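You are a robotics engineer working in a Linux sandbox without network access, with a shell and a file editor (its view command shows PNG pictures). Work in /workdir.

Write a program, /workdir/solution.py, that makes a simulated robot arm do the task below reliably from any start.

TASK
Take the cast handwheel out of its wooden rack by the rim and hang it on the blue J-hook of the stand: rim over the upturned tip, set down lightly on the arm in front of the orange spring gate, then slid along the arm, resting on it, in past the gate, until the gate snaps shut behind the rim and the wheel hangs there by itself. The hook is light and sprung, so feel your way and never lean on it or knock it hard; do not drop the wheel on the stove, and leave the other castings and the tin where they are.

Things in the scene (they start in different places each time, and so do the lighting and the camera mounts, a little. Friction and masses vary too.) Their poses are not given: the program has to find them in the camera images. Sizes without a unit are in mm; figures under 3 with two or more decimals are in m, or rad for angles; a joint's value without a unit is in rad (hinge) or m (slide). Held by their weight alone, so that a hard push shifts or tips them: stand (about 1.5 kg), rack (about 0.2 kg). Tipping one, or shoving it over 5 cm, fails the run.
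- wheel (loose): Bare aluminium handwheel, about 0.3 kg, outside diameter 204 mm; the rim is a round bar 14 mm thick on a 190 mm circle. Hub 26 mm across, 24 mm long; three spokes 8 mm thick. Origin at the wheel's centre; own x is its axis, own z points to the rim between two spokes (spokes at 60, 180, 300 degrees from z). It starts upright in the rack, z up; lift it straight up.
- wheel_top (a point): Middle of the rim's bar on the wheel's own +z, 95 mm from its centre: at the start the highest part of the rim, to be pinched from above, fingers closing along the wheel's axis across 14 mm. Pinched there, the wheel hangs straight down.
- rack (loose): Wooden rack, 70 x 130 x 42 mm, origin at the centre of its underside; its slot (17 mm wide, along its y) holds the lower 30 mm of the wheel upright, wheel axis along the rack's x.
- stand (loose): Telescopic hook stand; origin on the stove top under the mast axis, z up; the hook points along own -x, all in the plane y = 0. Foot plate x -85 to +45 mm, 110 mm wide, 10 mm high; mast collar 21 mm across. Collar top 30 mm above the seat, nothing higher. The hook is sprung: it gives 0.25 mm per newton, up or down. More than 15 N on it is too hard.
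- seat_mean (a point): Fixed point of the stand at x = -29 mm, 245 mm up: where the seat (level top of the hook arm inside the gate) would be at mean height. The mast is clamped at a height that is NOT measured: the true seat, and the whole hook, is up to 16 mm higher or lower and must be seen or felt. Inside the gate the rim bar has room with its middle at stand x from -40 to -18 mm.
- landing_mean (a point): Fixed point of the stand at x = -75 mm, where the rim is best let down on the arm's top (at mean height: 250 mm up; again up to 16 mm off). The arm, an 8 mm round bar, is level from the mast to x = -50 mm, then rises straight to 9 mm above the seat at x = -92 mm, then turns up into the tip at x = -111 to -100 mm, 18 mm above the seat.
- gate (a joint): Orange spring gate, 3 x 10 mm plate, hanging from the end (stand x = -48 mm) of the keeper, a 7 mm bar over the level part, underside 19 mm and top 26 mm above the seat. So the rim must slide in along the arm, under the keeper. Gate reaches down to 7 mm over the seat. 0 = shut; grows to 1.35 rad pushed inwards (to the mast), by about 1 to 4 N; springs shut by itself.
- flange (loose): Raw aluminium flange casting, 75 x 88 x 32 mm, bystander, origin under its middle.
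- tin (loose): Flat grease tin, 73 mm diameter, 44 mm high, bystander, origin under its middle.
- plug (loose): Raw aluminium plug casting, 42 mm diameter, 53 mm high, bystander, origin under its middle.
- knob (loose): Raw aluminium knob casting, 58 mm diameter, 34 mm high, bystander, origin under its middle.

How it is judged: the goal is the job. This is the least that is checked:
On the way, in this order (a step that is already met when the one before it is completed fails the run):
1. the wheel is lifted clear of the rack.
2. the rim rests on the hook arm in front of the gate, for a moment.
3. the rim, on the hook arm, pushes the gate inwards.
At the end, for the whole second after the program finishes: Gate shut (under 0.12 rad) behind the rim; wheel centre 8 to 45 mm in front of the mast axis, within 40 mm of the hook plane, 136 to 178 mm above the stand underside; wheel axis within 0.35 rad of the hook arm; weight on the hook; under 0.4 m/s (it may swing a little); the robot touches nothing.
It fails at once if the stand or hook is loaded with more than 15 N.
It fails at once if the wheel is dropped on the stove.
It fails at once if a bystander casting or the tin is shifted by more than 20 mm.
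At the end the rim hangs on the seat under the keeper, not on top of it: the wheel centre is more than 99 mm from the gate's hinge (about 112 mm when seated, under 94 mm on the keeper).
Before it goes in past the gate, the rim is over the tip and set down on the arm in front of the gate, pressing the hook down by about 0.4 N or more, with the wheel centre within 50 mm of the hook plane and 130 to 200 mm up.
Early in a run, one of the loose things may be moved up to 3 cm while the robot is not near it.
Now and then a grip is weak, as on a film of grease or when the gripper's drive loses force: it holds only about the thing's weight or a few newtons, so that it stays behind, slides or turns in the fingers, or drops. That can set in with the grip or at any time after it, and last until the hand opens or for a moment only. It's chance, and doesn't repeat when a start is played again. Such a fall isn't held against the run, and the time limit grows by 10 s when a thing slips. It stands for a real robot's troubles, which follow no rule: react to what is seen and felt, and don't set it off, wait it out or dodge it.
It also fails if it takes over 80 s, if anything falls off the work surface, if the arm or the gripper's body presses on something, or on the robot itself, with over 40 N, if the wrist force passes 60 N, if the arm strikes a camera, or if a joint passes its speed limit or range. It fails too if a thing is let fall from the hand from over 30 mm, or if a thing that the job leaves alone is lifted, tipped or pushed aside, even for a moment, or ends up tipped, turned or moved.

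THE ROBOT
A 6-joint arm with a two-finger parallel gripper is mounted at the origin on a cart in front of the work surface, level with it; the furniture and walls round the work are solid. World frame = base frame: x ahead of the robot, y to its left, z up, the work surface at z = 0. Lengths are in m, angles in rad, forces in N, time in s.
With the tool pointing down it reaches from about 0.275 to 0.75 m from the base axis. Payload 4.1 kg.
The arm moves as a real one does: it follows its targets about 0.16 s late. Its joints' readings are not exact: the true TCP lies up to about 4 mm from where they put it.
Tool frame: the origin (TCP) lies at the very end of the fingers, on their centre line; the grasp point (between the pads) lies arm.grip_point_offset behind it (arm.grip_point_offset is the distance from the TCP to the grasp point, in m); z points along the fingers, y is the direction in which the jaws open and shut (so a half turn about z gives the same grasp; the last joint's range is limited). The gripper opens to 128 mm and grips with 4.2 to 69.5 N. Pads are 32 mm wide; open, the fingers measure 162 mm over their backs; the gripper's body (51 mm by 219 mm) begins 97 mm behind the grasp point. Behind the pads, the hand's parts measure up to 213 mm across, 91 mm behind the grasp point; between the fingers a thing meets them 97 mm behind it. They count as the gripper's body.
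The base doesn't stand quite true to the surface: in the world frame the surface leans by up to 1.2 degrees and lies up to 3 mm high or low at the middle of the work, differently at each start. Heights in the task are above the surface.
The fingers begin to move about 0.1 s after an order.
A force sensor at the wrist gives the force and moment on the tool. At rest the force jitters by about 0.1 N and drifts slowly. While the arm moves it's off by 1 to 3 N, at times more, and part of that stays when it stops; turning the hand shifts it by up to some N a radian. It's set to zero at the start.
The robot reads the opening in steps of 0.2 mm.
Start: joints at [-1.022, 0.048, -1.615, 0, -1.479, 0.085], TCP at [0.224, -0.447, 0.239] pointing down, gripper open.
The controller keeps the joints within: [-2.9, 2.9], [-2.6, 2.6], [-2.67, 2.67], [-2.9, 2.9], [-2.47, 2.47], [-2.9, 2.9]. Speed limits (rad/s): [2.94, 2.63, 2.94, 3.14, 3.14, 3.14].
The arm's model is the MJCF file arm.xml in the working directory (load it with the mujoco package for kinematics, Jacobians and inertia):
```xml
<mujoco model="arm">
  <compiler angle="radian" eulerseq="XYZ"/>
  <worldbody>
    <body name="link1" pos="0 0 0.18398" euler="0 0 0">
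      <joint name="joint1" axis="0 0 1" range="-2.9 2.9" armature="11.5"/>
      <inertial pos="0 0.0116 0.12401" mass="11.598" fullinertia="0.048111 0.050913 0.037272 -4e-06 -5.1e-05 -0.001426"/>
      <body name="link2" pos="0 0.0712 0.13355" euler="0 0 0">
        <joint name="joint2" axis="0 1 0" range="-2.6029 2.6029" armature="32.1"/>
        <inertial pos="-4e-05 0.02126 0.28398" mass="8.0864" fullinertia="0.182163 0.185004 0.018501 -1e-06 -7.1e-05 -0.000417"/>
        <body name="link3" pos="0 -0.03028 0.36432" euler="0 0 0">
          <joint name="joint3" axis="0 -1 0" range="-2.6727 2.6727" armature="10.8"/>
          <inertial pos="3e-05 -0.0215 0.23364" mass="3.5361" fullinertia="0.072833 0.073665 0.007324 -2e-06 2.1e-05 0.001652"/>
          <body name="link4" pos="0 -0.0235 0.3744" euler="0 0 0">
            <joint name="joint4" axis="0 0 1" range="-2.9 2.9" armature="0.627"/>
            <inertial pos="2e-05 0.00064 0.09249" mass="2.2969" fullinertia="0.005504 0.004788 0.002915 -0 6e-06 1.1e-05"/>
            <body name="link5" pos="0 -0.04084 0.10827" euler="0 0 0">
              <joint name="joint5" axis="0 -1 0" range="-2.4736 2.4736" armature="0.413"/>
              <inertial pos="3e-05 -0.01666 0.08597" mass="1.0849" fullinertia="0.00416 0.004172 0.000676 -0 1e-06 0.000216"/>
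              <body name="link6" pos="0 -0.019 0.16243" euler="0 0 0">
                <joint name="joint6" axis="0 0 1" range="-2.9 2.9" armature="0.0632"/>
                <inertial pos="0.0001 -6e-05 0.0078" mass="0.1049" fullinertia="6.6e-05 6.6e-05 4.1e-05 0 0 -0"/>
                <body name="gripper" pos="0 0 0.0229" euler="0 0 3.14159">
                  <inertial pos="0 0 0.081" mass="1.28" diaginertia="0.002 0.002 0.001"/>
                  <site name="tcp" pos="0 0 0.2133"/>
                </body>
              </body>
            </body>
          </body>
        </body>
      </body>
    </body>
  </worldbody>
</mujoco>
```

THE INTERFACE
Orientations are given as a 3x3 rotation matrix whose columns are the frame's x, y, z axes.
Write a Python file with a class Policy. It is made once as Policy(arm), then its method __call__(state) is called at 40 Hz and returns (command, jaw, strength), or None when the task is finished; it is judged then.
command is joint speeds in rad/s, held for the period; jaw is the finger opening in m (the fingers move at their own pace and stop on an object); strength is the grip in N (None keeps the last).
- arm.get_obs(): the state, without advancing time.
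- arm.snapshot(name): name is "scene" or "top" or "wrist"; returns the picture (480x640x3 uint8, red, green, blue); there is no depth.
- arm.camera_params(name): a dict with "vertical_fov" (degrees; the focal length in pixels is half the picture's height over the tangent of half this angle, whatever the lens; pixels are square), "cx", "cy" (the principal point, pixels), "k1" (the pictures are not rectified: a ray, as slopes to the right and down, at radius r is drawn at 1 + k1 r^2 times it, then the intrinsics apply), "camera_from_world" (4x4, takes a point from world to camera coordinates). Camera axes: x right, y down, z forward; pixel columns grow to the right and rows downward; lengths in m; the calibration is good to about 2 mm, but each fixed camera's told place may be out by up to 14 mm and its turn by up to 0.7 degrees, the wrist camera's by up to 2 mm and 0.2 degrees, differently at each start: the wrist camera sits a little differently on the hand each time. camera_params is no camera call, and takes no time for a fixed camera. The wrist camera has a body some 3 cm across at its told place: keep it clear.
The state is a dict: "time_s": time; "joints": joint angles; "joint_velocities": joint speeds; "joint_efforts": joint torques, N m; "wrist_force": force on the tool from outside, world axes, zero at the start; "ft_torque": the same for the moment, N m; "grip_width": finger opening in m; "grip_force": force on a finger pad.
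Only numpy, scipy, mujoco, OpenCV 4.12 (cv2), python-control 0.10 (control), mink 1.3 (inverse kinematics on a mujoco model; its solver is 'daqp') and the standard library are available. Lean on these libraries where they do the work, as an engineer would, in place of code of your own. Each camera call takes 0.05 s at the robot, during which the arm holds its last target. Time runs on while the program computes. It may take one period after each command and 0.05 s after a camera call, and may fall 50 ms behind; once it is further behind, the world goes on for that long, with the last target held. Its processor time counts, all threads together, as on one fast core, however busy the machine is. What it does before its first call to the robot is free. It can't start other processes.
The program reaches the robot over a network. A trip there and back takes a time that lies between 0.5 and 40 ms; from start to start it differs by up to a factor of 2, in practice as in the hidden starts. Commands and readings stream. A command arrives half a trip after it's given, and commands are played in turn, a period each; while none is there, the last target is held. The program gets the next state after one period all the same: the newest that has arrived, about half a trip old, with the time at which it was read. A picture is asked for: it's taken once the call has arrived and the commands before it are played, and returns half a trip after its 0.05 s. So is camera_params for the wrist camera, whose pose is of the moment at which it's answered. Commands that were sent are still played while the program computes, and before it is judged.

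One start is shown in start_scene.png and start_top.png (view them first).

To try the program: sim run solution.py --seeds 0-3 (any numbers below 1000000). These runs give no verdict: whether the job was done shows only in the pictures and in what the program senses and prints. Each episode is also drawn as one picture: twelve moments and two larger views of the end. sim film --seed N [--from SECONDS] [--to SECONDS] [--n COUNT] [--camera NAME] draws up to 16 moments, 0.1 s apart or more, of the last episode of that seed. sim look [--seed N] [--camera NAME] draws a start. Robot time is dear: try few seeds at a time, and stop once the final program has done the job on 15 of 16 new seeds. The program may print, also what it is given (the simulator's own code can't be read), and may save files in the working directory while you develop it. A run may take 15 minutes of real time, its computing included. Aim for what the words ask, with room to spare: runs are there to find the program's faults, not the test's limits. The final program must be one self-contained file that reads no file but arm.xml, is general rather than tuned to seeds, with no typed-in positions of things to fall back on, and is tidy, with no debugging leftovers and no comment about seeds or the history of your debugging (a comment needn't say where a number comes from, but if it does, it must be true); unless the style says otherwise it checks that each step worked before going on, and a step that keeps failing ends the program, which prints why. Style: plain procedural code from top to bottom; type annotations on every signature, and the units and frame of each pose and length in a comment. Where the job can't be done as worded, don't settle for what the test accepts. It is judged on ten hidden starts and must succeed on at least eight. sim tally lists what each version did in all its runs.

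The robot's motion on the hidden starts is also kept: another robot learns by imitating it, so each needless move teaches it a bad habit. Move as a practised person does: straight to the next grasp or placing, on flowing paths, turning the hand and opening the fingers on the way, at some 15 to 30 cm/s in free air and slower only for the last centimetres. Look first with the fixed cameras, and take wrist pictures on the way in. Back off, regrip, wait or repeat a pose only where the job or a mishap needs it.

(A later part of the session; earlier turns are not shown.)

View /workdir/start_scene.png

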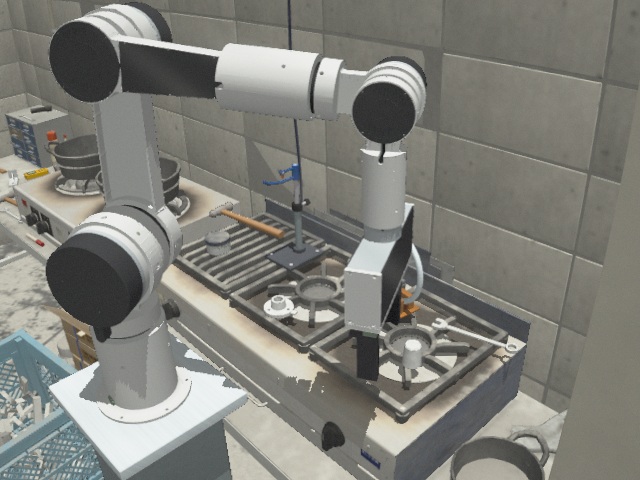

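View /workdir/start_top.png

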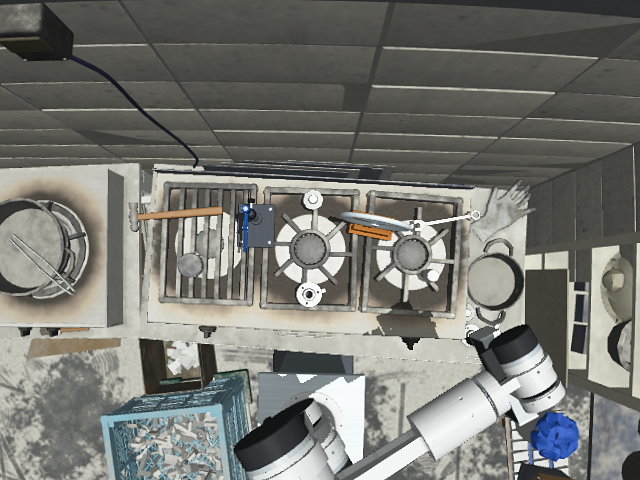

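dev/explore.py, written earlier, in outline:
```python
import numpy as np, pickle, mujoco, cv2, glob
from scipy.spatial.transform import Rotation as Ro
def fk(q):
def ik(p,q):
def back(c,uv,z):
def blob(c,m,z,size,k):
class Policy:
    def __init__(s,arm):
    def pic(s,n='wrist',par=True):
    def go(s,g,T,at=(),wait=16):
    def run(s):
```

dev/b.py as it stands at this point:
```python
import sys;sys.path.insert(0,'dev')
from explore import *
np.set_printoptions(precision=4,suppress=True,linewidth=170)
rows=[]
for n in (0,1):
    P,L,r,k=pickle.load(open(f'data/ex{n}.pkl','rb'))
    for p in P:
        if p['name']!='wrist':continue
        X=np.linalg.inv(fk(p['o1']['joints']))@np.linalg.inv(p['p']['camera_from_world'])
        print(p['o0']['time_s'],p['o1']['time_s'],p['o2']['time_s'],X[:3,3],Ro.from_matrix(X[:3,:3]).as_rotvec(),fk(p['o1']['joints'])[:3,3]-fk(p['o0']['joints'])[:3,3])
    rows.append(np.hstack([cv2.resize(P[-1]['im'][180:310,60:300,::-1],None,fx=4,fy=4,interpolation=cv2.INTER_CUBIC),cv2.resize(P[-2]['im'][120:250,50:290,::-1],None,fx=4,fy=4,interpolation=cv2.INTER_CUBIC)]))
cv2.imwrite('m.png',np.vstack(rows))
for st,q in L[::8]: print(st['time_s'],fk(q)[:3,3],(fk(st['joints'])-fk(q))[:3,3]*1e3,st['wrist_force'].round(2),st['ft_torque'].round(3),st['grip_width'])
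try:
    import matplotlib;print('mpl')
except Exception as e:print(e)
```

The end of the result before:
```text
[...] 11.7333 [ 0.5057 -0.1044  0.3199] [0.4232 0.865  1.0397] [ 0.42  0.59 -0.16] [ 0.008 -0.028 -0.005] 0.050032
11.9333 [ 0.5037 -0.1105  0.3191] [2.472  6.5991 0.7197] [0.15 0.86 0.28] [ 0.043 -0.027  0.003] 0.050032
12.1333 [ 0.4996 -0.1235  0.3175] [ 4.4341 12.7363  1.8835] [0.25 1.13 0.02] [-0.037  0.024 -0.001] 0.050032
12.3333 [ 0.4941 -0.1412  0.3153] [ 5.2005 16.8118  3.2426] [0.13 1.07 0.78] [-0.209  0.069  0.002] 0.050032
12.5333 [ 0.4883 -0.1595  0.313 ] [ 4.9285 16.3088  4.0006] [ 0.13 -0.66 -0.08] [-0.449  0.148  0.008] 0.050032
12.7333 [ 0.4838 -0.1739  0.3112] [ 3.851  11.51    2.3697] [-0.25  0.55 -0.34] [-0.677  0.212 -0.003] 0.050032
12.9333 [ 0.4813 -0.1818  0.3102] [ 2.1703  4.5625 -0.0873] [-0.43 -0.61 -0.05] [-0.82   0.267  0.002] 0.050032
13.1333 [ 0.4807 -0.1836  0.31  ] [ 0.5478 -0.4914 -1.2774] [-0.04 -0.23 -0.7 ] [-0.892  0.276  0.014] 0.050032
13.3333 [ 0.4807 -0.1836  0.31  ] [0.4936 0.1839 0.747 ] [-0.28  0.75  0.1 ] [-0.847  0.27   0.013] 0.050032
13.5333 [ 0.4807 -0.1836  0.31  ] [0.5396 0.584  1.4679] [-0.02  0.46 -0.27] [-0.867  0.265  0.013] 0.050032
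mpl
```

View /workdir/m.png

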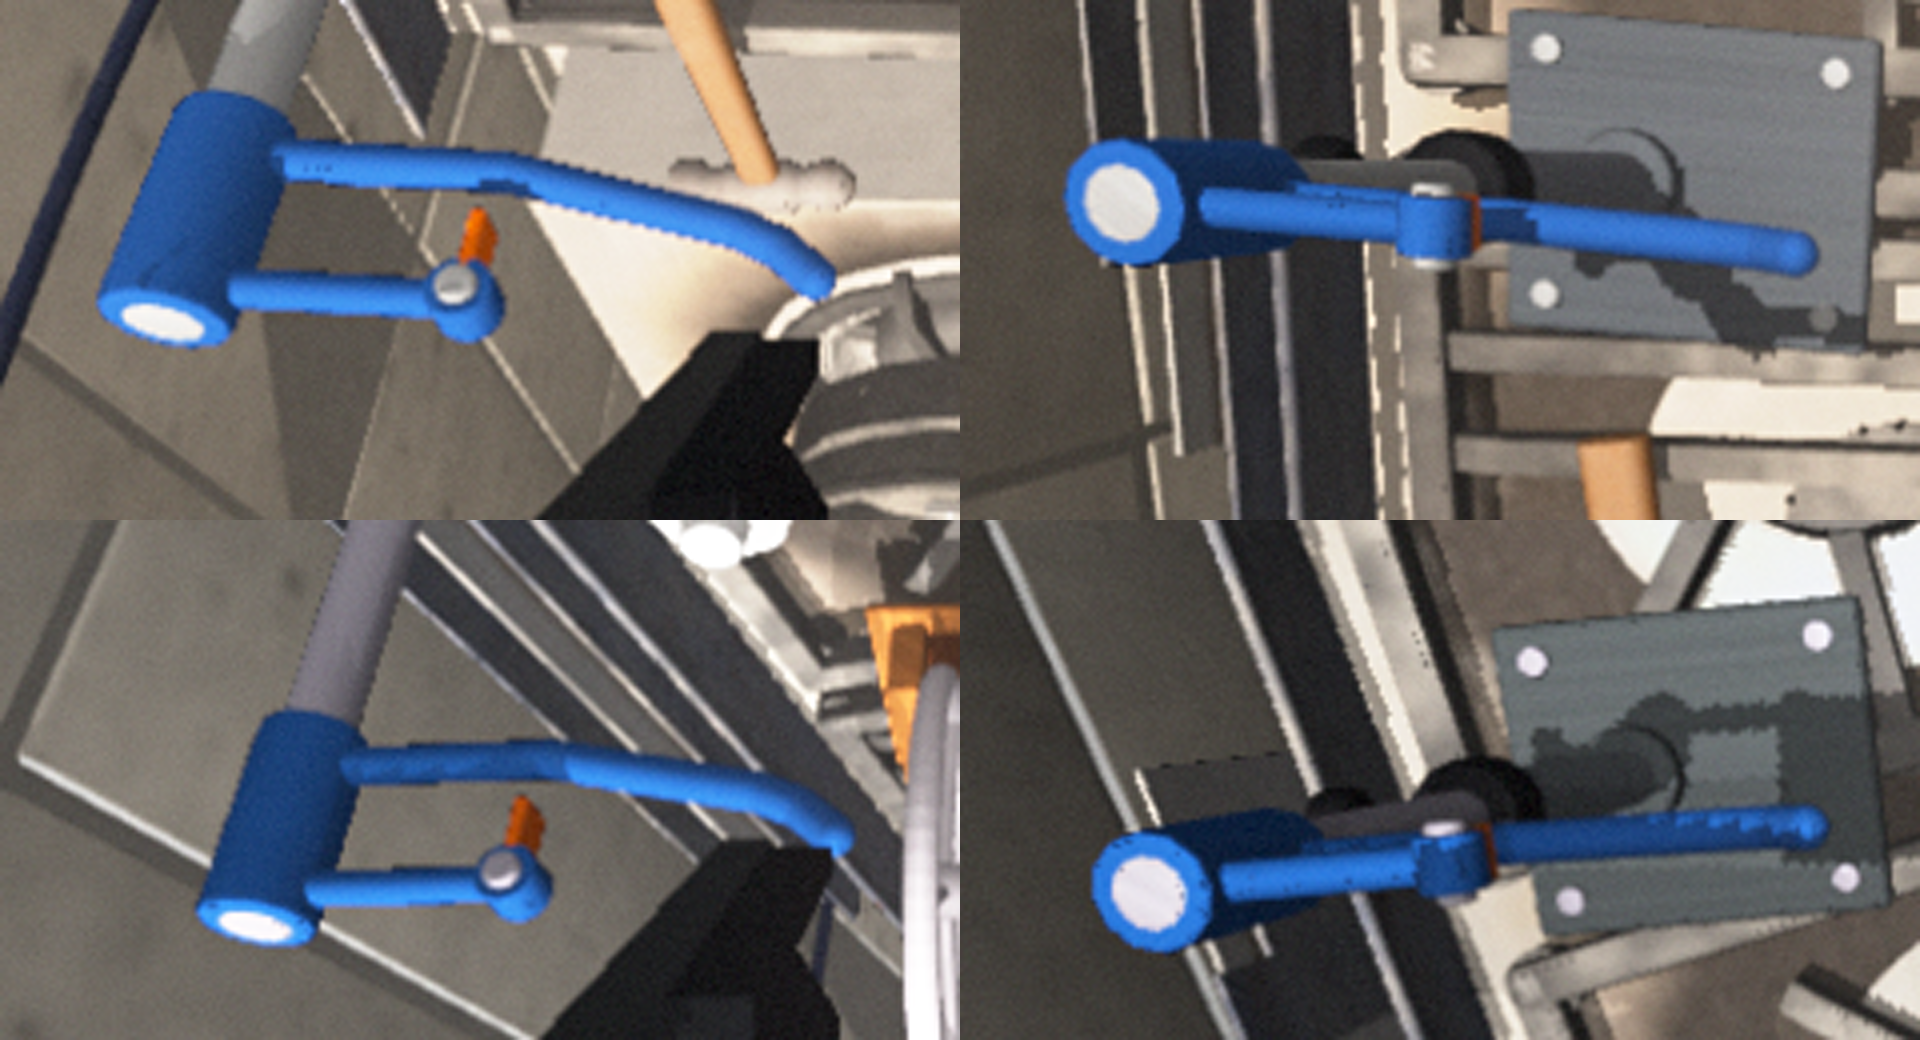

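```bash
cd /workdir; cat > dev/c.py <<'E'
import sys;sys.path.insert(0,'dev')
from explore import *
from scipy.optimize import least_squares
import matplotlib;matplotlib.use('Agg');import matplotlib.pyplot as plt
np.set_printoptions(precision=4,suppress=True,linewidth=170)
i=np.arange(150)+.5;z=1-2*i/150;SP=np.c_[np.sqrt(1-z*z)*np.cos(2.39996*i),np.sqrt(1-z*z)*np.sin(2.39996*i),z]
A=np.linspace(0,2*np.pi,24,endpoint=False);C,S=np.cos(A),np.sin(A)
def bar(a,b,r):return np.r_[SP*r+[a[0],0,a[1]],SP*r+[b[0],0,b[1]]]/1e3
def model(s):
    return [bar((0,-4),(-50,-4),4),bar((-50,-4),(-92,5),4),bar((-92,5),(s[0],s[1]),4),bar((0,22.5),(-48,22.5),3.5),
     np.vstack([np.c_[10.5*C,10.5*S,0*C+h] for h in(s[2],30)])/1e3,np.vstack([np.c_[s[6]+s[3]*C,0*C+h,s[4]+s[3]*S] for h in(-s[5],s[5])])/1e3]
def outline(p):
    im=p['im'];c=p['p'];h=cv2.cvtColor(im,cv2.COLOR_RGB2HSV);m=cv2.inRange(h,(98,150,50),(118,255,255));m[:,330:]=0
    n,l,st,_=cv2.connectedComponentsWithStats(m);m=cv2.dilate((l==1+st[1:,4].argmax()).astype('u1'),np.ones((5,5),'u1'))
    b=im[...,2].astype('f4')-im[...,0];e=np.where(m,b-.5*cv2.dilate(b,np.ones((5,5),'u1')),-50).astype('f4')
    e=cv2.resize(e,None,fx=3,fy=3);k=max(cv2.findContours((e>0).astype('u1'),0,1)[0],key=len)[::6,0];uv=(k+.5)/3-.5;uv=uv[uv[:,0]>2]
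    f=240/np.tan(np.radians(c['vertical_fov'])/2);d=(uv-[c['cx'],c['cy']])/f;s=d.copy()
    for _ in range(5):s=d/(1+c['k1']*(s**2).sum(1,keepdims=True))
    return s*351
def res(x,s,T,o):
    R=Ro.from_euler('ZYX',[x[3],*(x[4:6] if len(x)>4 else (0,0))]).as_matrix();out=[]
    for P in model(s):
        Q=(P@R.T+x[:3])@T[:3,:3].T+T[:3,3];u=Q[:,:2]/Q[:,2:]*351;H=u[cv2.convexHull(u.astype('f4'),returnPoints=False)[:,0]]
        e=np.roll(H,-1,0)-H;n=np.c_[e[:,1],-e[:,0]];n/=np.linalg.norm(n,axis=1,keepdims=True)
        out.append((o@n.T-(H*n).sum(1)).max(1))
    return np.min(out,0)-s[7]
s0=np.array([-106,14,-14,6,22.5,5,-48,0.])
fig,ax=plt.subplots(4,1,figsize=(18,16))
for n in (0,1):
    P,L,r,k=pickle.load(open(f'data/ex{n}.pkl','rb'));V=P[8:];O=[outline(p) for p in V];Ts=[p['p']['camera_from_world'] for p in V]
    ky=(k[3]+np.pi/2)%np.pi-np.pi/2;x=np.array([k[1]+.05*np.cos(ky)+.012,k[2]+.05*np.sin(ky)+(-.015 if n==0 else 0),.245,ky])
    x=least_squares(lambda x:np.concatenate([res(x,s0,T,o) for T,o in zip(Ts[1:],O[1:])]),x,x_scale=[1,1,1,10]).x
    y=least_squares(lambda y:np.concatenate([res(y[:6],y[6:],T,o) for T,o in zip(Ts[1:],O[1:])]),np.r_[x,0,0,s0],loss='soft_l1',x_scale='jac');print(y.x,y.fun.std())
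    y2=least_squares(lambda y:np.concatenate([res(np.r_[y[11+3*j:14+3*j],y[:3]],y[3:11],T,o) for j,(T,o) in enumerate(zip(Ts,O))]),np.r_[y.x[3:],np.tile(y.x[:3],5)],loss='soft_l1',f_scale=.5,x_scale='jac');print(y2.x[:11],y2.fun.std());print(y2.x[11:].reshape(-1,3))
    print('moved in pic',fk(V[0]['o1']['joints'])[:3,3]-fk(V[0]['o0']['joints'])[:3,3])
    ax[n].scatter(*O[-1].T,c=y2.fun[-len(O[-1]):],vmin=-1,vmax=1,cmap='coolwarm');ax[n].axis('equal')
t=np.array([s['time_s'] for s,q in L]);a=np.array([fk(s['joints'])[:3,3] for s,q in L]);c=np.array([fk(q)[:3,3] for s,q in L])
for j in range(3):ax[2].plot(t,1e3*(a[:,j]-np.interp(t-.18,t,c[:,j])),'.-')
ax[2].set_ylim(-6,6);ax[2].grid();ax[3].plot(t,[s['wrist_force'] for s,q in L]);ax[3].grid();plt.tight_layout();plt.savefig('m.png')
I=[]
for n in (0,1):
    P=pickle.load(open(f'data/ex{n}.pkl','rb'))[0]
    I+=[cv2.resize(P[j]['im'][85:355,255:350,::-1],None,fx=4,fy=4,interpolation=cv2.INTER_CUBIC) for j in (4,7)]
cv2.imwrite('m0.png',np.hstack(I+[cv2.resize(P[-1]['im'][190:325,270:325,::-1],None,fx=8,fy=8,interpolation=cv2.INTER_CUBIC)]))
cv2.imwrite('m1.png',np.hstack([pickle.load(open(f'data/ex{n}.pkl','rb'))[0][3]['im'][...,::-1] for n in (0,1)]))
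E
python dev/c.py
```

View /workdir/m.png

View /workdir/m0.png

```text
[   0.6309    0.1882    0.2538   -0.0586    0.0135   -0.0303 -108.46     13.9943  -10.5679    5.9008   24.4402    1.5899  -50.1565   -1.0174] 3.1450242797344474
[  -0.1207   -0.0068    0.0212 -131.56     18.4647  -10.5448   19.8762   29.7807    0.      -70.2943   -1.1941] 2.1745230847114705
[[0.6448 0.1854 0.2668]
 [0.6401 0.1837 0.2702]
 [0.6536 0.1886 0.2019]
 [0.6374 0.1826 0.2843]
 [0.6275 0.1838 0.2563]]
moved in pic [-0.0053  0.0158 -0.0001]
[   0.6286   -0.1813    0.2573   -0.2221    0.0148    0.0018 -107.5263   13.8843   -9.786     5.3844   23.2121    5.1196  -48.1597   -1.0972] 3.337147644523504
[  -0.2166    0.012    -0.002  -109.0891   14.3724  -10.9789    7.4947   19.3383    4.4501  -60.9569   -1.087 ] 2.7211522269454123
[[ 0.6303 -0.1884  0.2768]
 [ 0.618  -0.1807  0.2963]
 [ 0.6205 -0.1803  0.2785]
 [ 0.6389 -0.1851  0.2741]
 [ 0.63   -0.1798  0.2564]]
moved in pic [-0.006  -0.0097 -0.    ]
```

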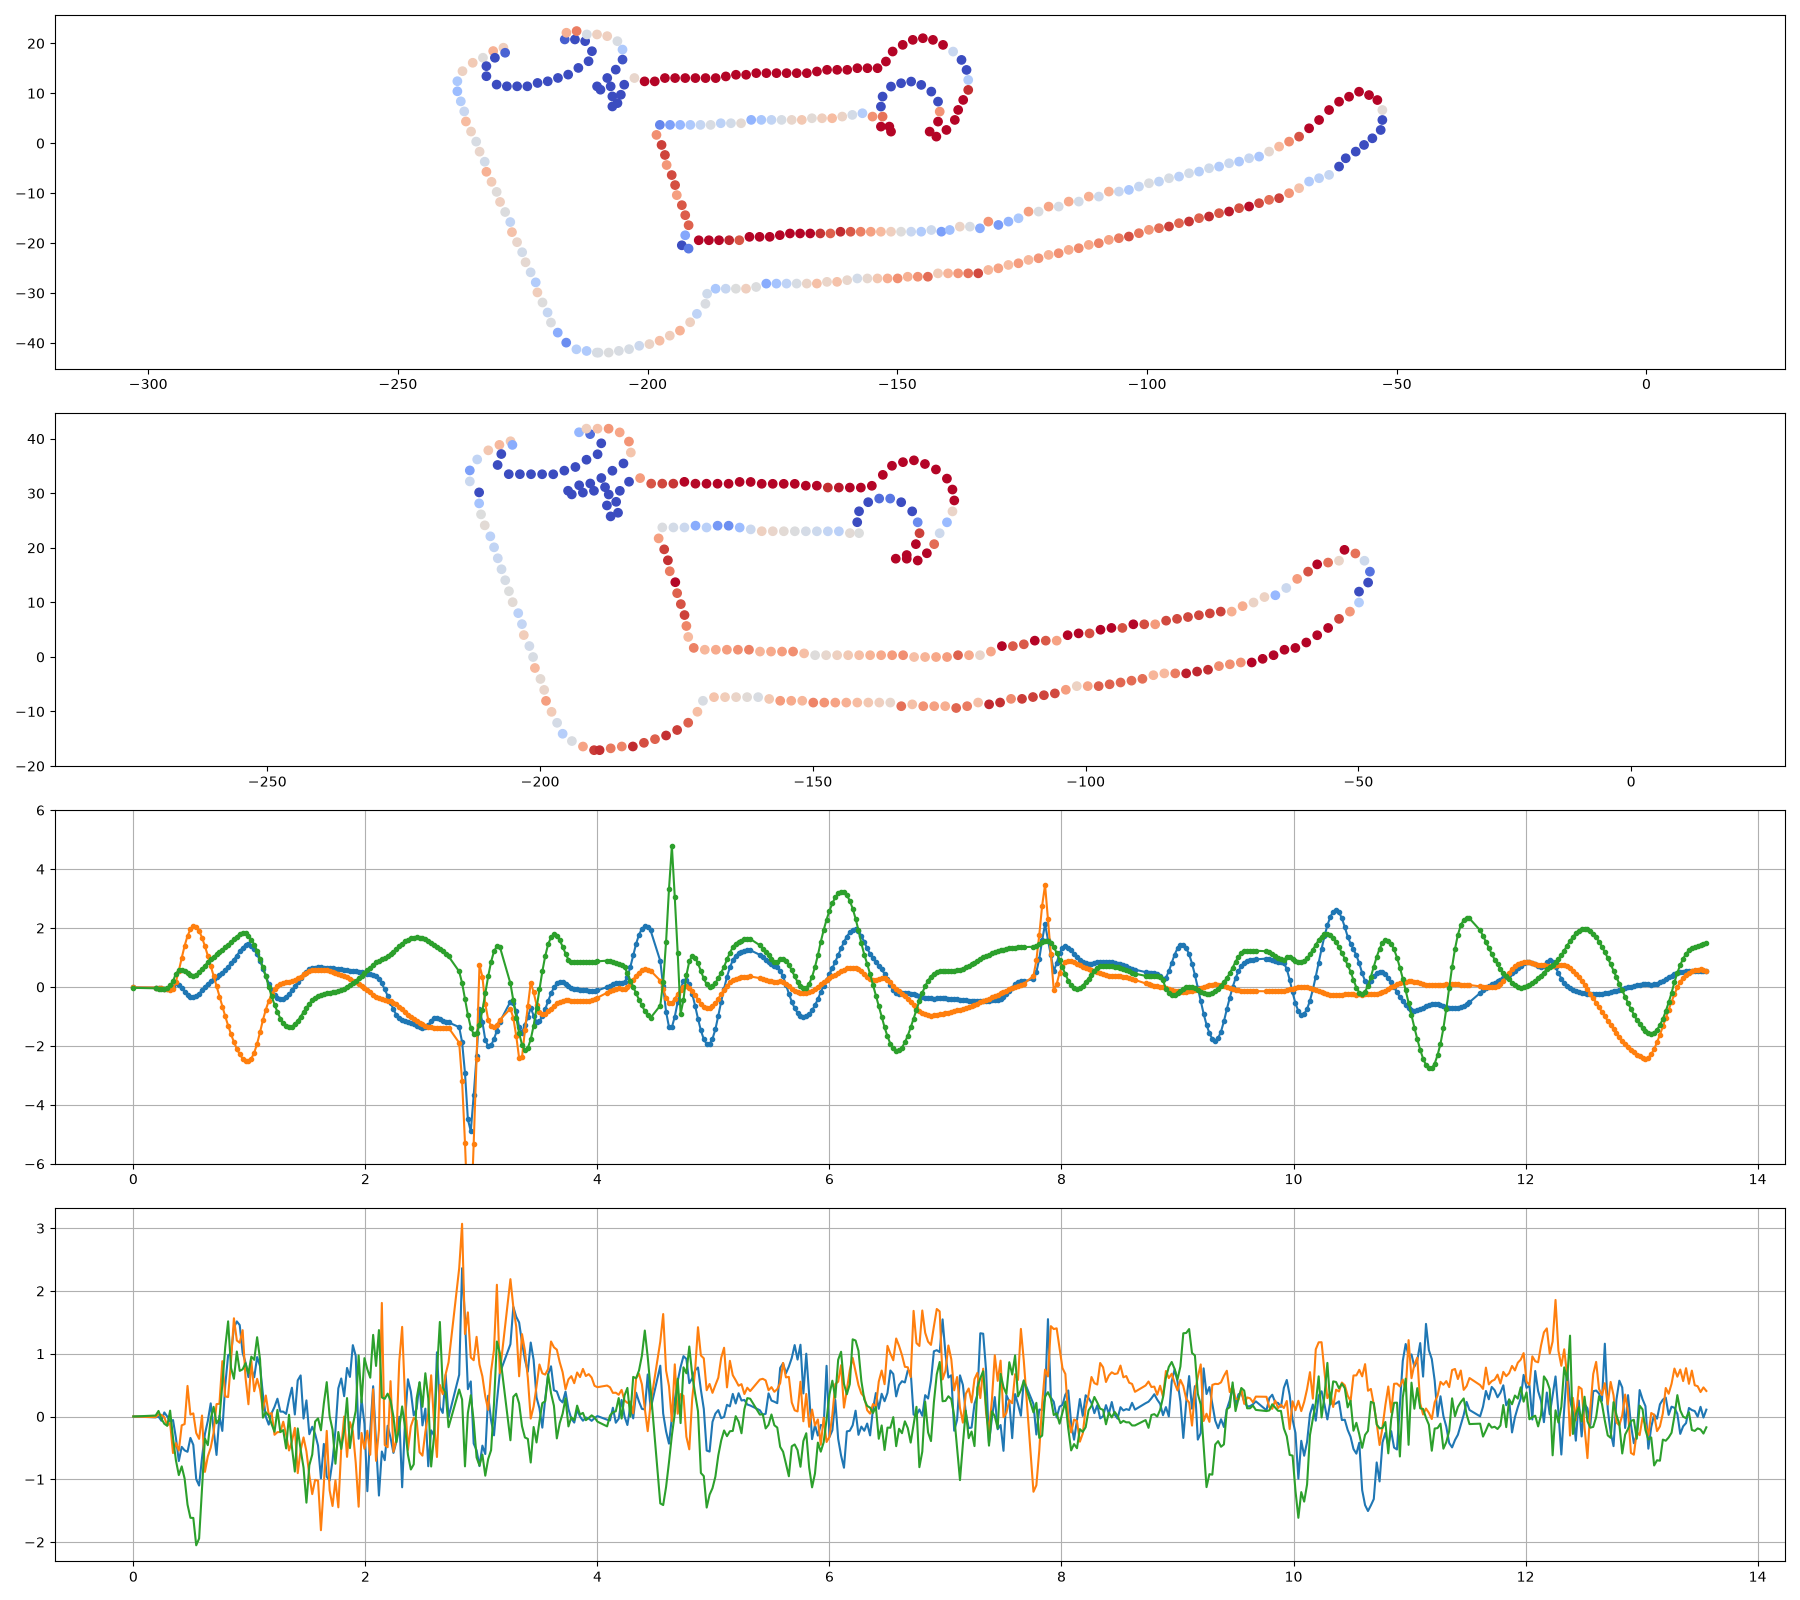

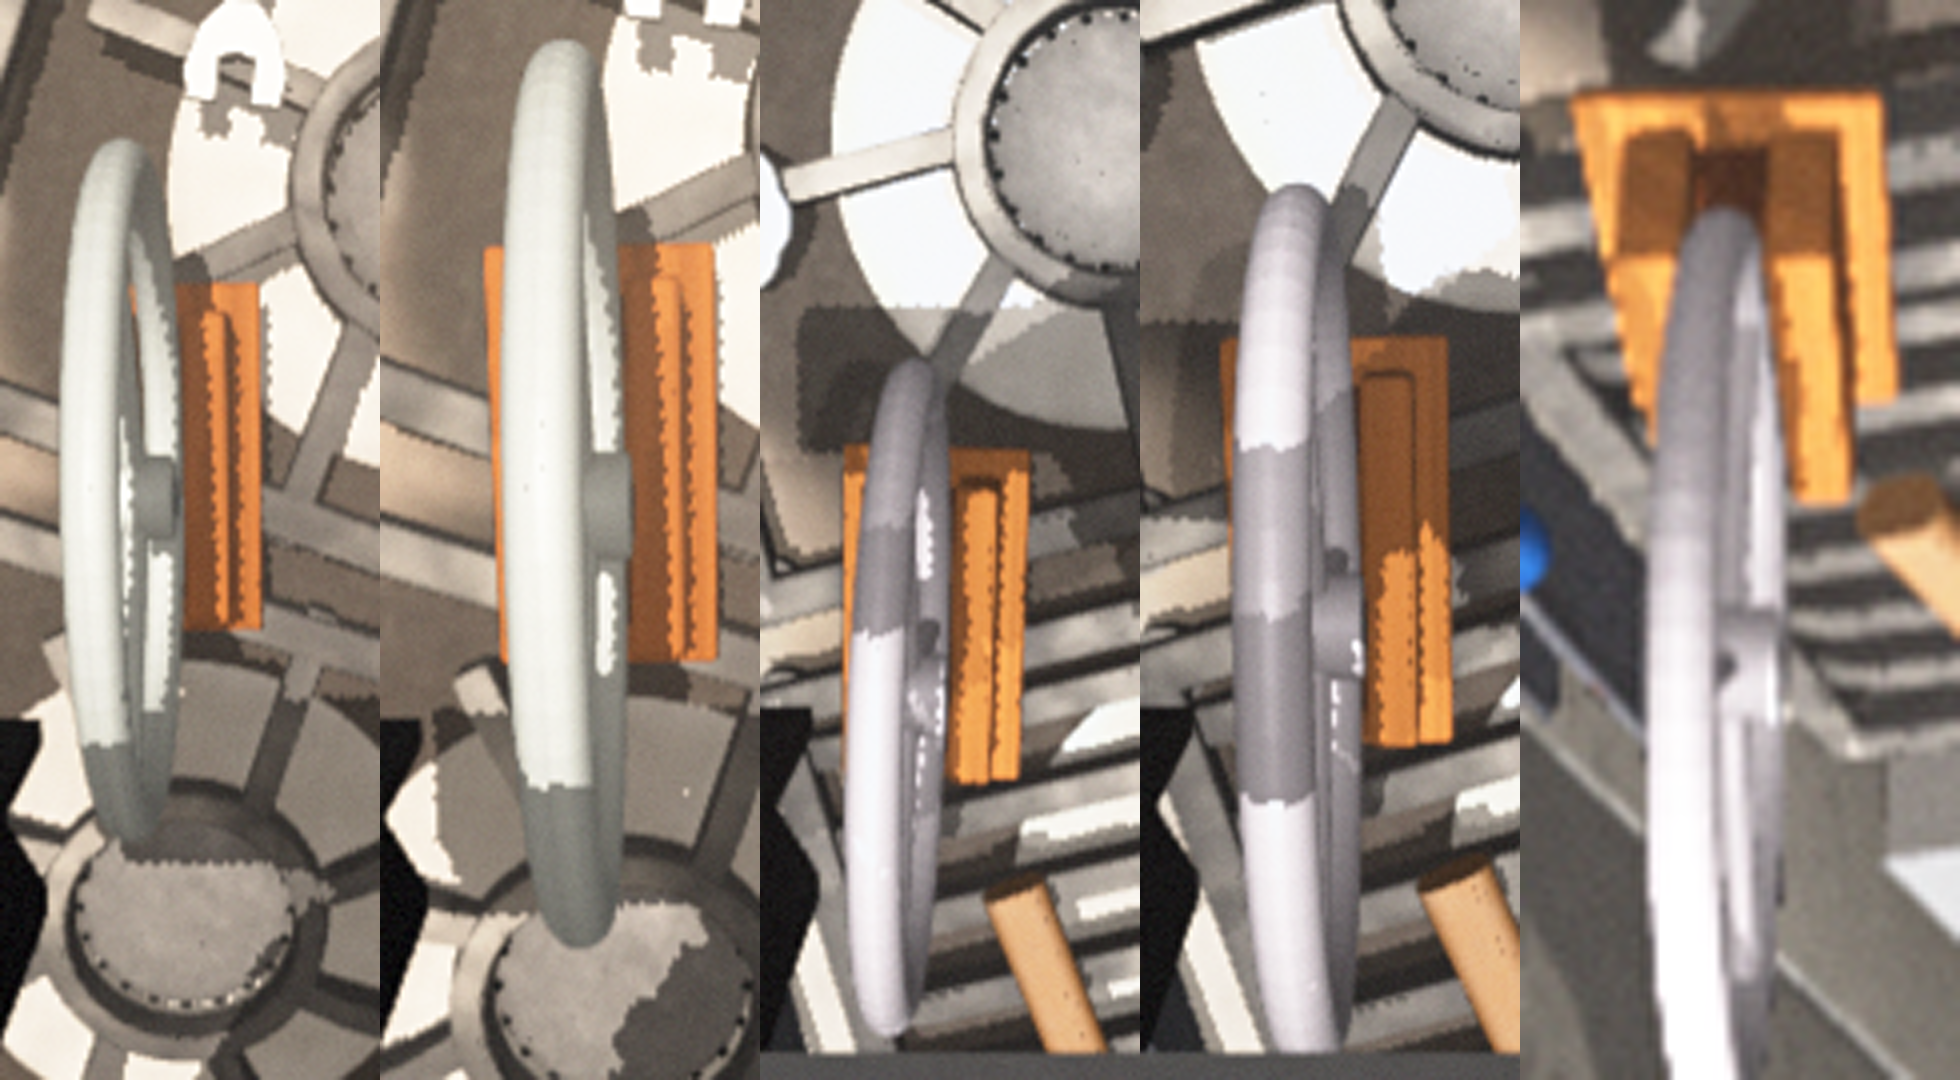

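```bash
cd /workdir; sed -i "s/loss='soft_l1',x_scale='jac'/loss='cauchy',f_scale=.7,x_scale=np.r_[[1e-3]*3,[.01]*3,[1]*8]/; s/loss='soft_l1',f_scale=.5,x_scale='jac'/loss='cauchy',f_scale=.4,x_scale=np.r_[[.01]*3,[1]*8,[1e-3]*15]/; s/y.fun.std()/np.median(abs(y.fun))/; s/y2.fun.std()/np.median(abs(y2.fun))/" dev/c.py; python dev/c.py
cat > dev/d.py <<'E'
import sys;sys.path.insert(0,'dev')
exec(open('dev/c.py').read().split('s0=')[0])
def proj(c,P):
    T=c['camera_from_world'];Q=P@T[:3,:3].T+T[:3,3];s=Q[:,:2]/Q[:,2:];f=240/np.tan(np.radians(c['vertical_fov'])/2)
    return s*(1+c['k1']*(s*s).sum(1,keepdims=True))*f+[c['cx'],c['cy']]
def sd(u,o):
    H=u[cv2.convexHull(u.astype('f4'),returnPoints=False)[:,0]];e=np.roll(H,-1,0)-H;n=np.c_[e[:,1],-e[:,0]];n/=np.linalg.norm(n,axis=1,keepdims=True)
    return (o@n.T-(H*n).sum(1)).max(1)
def rs(H,step):
    H=np.r_[H,H[:1]];s=np.r_[0,np.cumsum(np.linalg.norm(np.diff(H,axis=0),axis=1))];t=np.arange(0,s[-1],step);return np.c_[np.interp(t,s,H[:,0]),np.interp(t,s,H[:,1])]
box=lambda a,b,h:np.array([[x,y,z] for x in(-a,a) for y in(-b,b) for z in(0,h)])/1e3
RK=np.r_[box(35,65,12),box(22,55,42)]
a=np.linspace(0,2*np.pi,72,endpoint=False);TOR=np.array([[7*s,(95+7*c)*np.cos(t),(95+7*c)*np.sin(t)] for t in a for c,s in zip(C,S)])/1e3
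pl=lambda P,x:P@Ro.from_euler('ZY',[x[3],x[4] if len(x)>4 else 0]).as_matrix().T+x[:3]
I=[]
for n in(0,1):
    P,L,r,k=pickle.load(open(f'data/ex{n}.pkl','rb'))
    for p in P[3:8]:
        c=p['p'];im=p['im'];x=np.array([r[1],r[2],0,r[3]-np.pi/2])
        m=cv2.morphologyEx(cv2.inRange(cv2.cvtColor(im,cv2.COLOR_RGB2HSV),(4,150,70),(24,255,255)),cv2.MORPH_OPEN,np.ones((1,1),'u1'))
        N,l,st,_=cv2.connectedComponentsWithStats(m);m=np.isin(l,[i for i in range(1,N) if st[i,4]>40]);v,u=np.nonzero(m);o=np.c_[u,v].astype('f4');o=o[sd(proj(c,pl(RK,x)),o)<22]
        if len(o)<100:continue
        o=rs(cv2.convexHull(o)[:,0],2);y=least_squares(lambda x:sd(proj(c,pl(RK,x)),o)+.3,x,x_scale=[1e-3]*3+[.01],loss='soft_l1');
        w=np.r_[y.x+[0,0,.114,0],0];f=im.astype('f4')
        for W in(6,4,3,2,2):
            u=proj(c,pl(TOR,w));H=rs(cv2.convexHull(u.astype('f4'))[:,0],2);e=np.roll(H,-1,0)-np.roll(H,1,0);nn=np.c_[e[:,1],-e[:,0]];nn/=np.linalg.norm(nn,axis=1,keepdims=True)
            d=np.arange(-W-1,W+1.1,.25);g=(H[:,None]+nn[:,None]*d[:,None]).astype('f4');pr=cv2.remap(f,g[...,0],g[...,1],cv2.INTER_CUBIC);G=np.linalg.norm(pr[:,8:]-pr[:,:-8],axis=2)
            E=H+nn*d[4:-4][G.argmax(1)][:,None];z=least_squares(lambda x:sd(proj(c,pl(TOR,x)),E),w,x_scale=[1e-3]*3+[.01]*2,loss='cauchy',f_scale=W/4);w=z.x
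        print(n,y.x,np.median(abs(y.fun)).round(2),w,np.median(abs(z.fun)).round(2),fk(p['o1']['joints'])[:3,3]-fk(p['o0']['joints'])[:3,3])
E
python dev/d.py
```

```text
[   0.6296    0.1872    0.255    -0.074     0.001     0.0057 -106.9198   14.274   -11.2528    5.1811   23.5565    5.0557  -47.0394   -0.7538] 0.47512250418755175
[  -0.061     0.0117    0.0194 -105.6529   14.0425  -11.1317    6.044    22.7333    3.6567  -47.511    -0.8559] 0.42561134440043435
[[0.6261 0.1862 0.2699]
 [0.6239 0.1887 0.265 ]
 [0.6235 0.1868 0.2677]
 [0.6508 0.1857 0.2617]
 [0.6277 0.1845 0.2567]]
moved in pic [-0.0053  0.0158 -0.0001]
[   0.6277   -0.1814    0.2578   -0.2272    0.0086    0.0022 -106.5517   13.7471  -10.7396    5.3785   23.1095    4.827   -47.3306   -0.7073] 0.4307683188751289
[  -0.2177    0.014    -0.0159 -107.1632   13.4448  -11.0549    5.4329   22.7085    4.6952  -48.2014   -0.6775] 0.3647769100434747
[[ 0.5771 -0.1592  0.3292]
 [ 0.6294 -0.1816  0.2596]
 [ 0.6301 -0.1815  0.2602]
 [ 0.6605 -0.1876  0.2446]
 [ 0.6282 -0.1809  0.2574]]
moved in pic [-0.006  -0.0097 -0.    ]
0 [ 0.5949 -0.1603 -0.0212  0.3378] 0.93 [ 0.5927 -0.1586  0.1003  0.3036 -0.0564] 0.59 [ 0.0107  0.009  -0.0001]
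0 [ 0.5908 -0.1609 -0.0441  0.3131] 1.23 [ 0.5911 -0.1642  0.0669  0.3014 -0.0664] 0.61 [ 0.0058  0.0045 -0.0004]
0 [ 0.585  -0.1702 -0.0083  0.3214] 0.1 [ 0.5872 -0.1703  0.1142  0.3197  0.014 ] 0.25 [ 0.      0.0001 -0.0001]
0 [ 0.5839 -0.1703 -0.0185  0.3205] 0.15 [ 0.5862 -0.1703  0.1038  0.3218  0.0168] 0.24 [-0.0007  0.0001 -0.0115]
0 [ 0.5857 -0.1707 -0.0141  0.325 ] 0.36 [ 0.5875 -0.1702  0.1149  0.3213  0.0167] 0.24 [-0.0001  0.     -0.0002]
1 [ 0.6613  0.2464 -0.1541 -0.544 ] 5.63 [ 0.6655  0.265  -0.0508 -0.4679  0.059 ] 0.87 [ 0.0142  0.0231 -0.0003]
1 [ 0.6434  0.1752 -0.0173 -0.2832] 0.29 [ 0.6447  0.1747  0.1124 -0.2955  0.0037] 0.25 [ 0.0076  0.0118 -0.0008]
1 [ 0.6373  0.1642 -0.0125 -0.2874] 0.18 [ 0.6379  0.1641  0.1128 -0.2874  0.0038] 0.25 [0.0001 0.0001 0.    ]
1 [ 0.6362  0.1638 -0.02   -0.2859] 0.26 [ 0.6373  0.1638  0.1034 -0.2869  0.0055] 0.25 [-0.0005 -0.0002 -0.0099]
1 [ 0.6363  0.1647 -0.025  -0.2717] 0.73 [ 0.638   0.1641  0.1116 -0.2854  0.0062] 0.27 [-0.0001 -0.     -0.0001]
```

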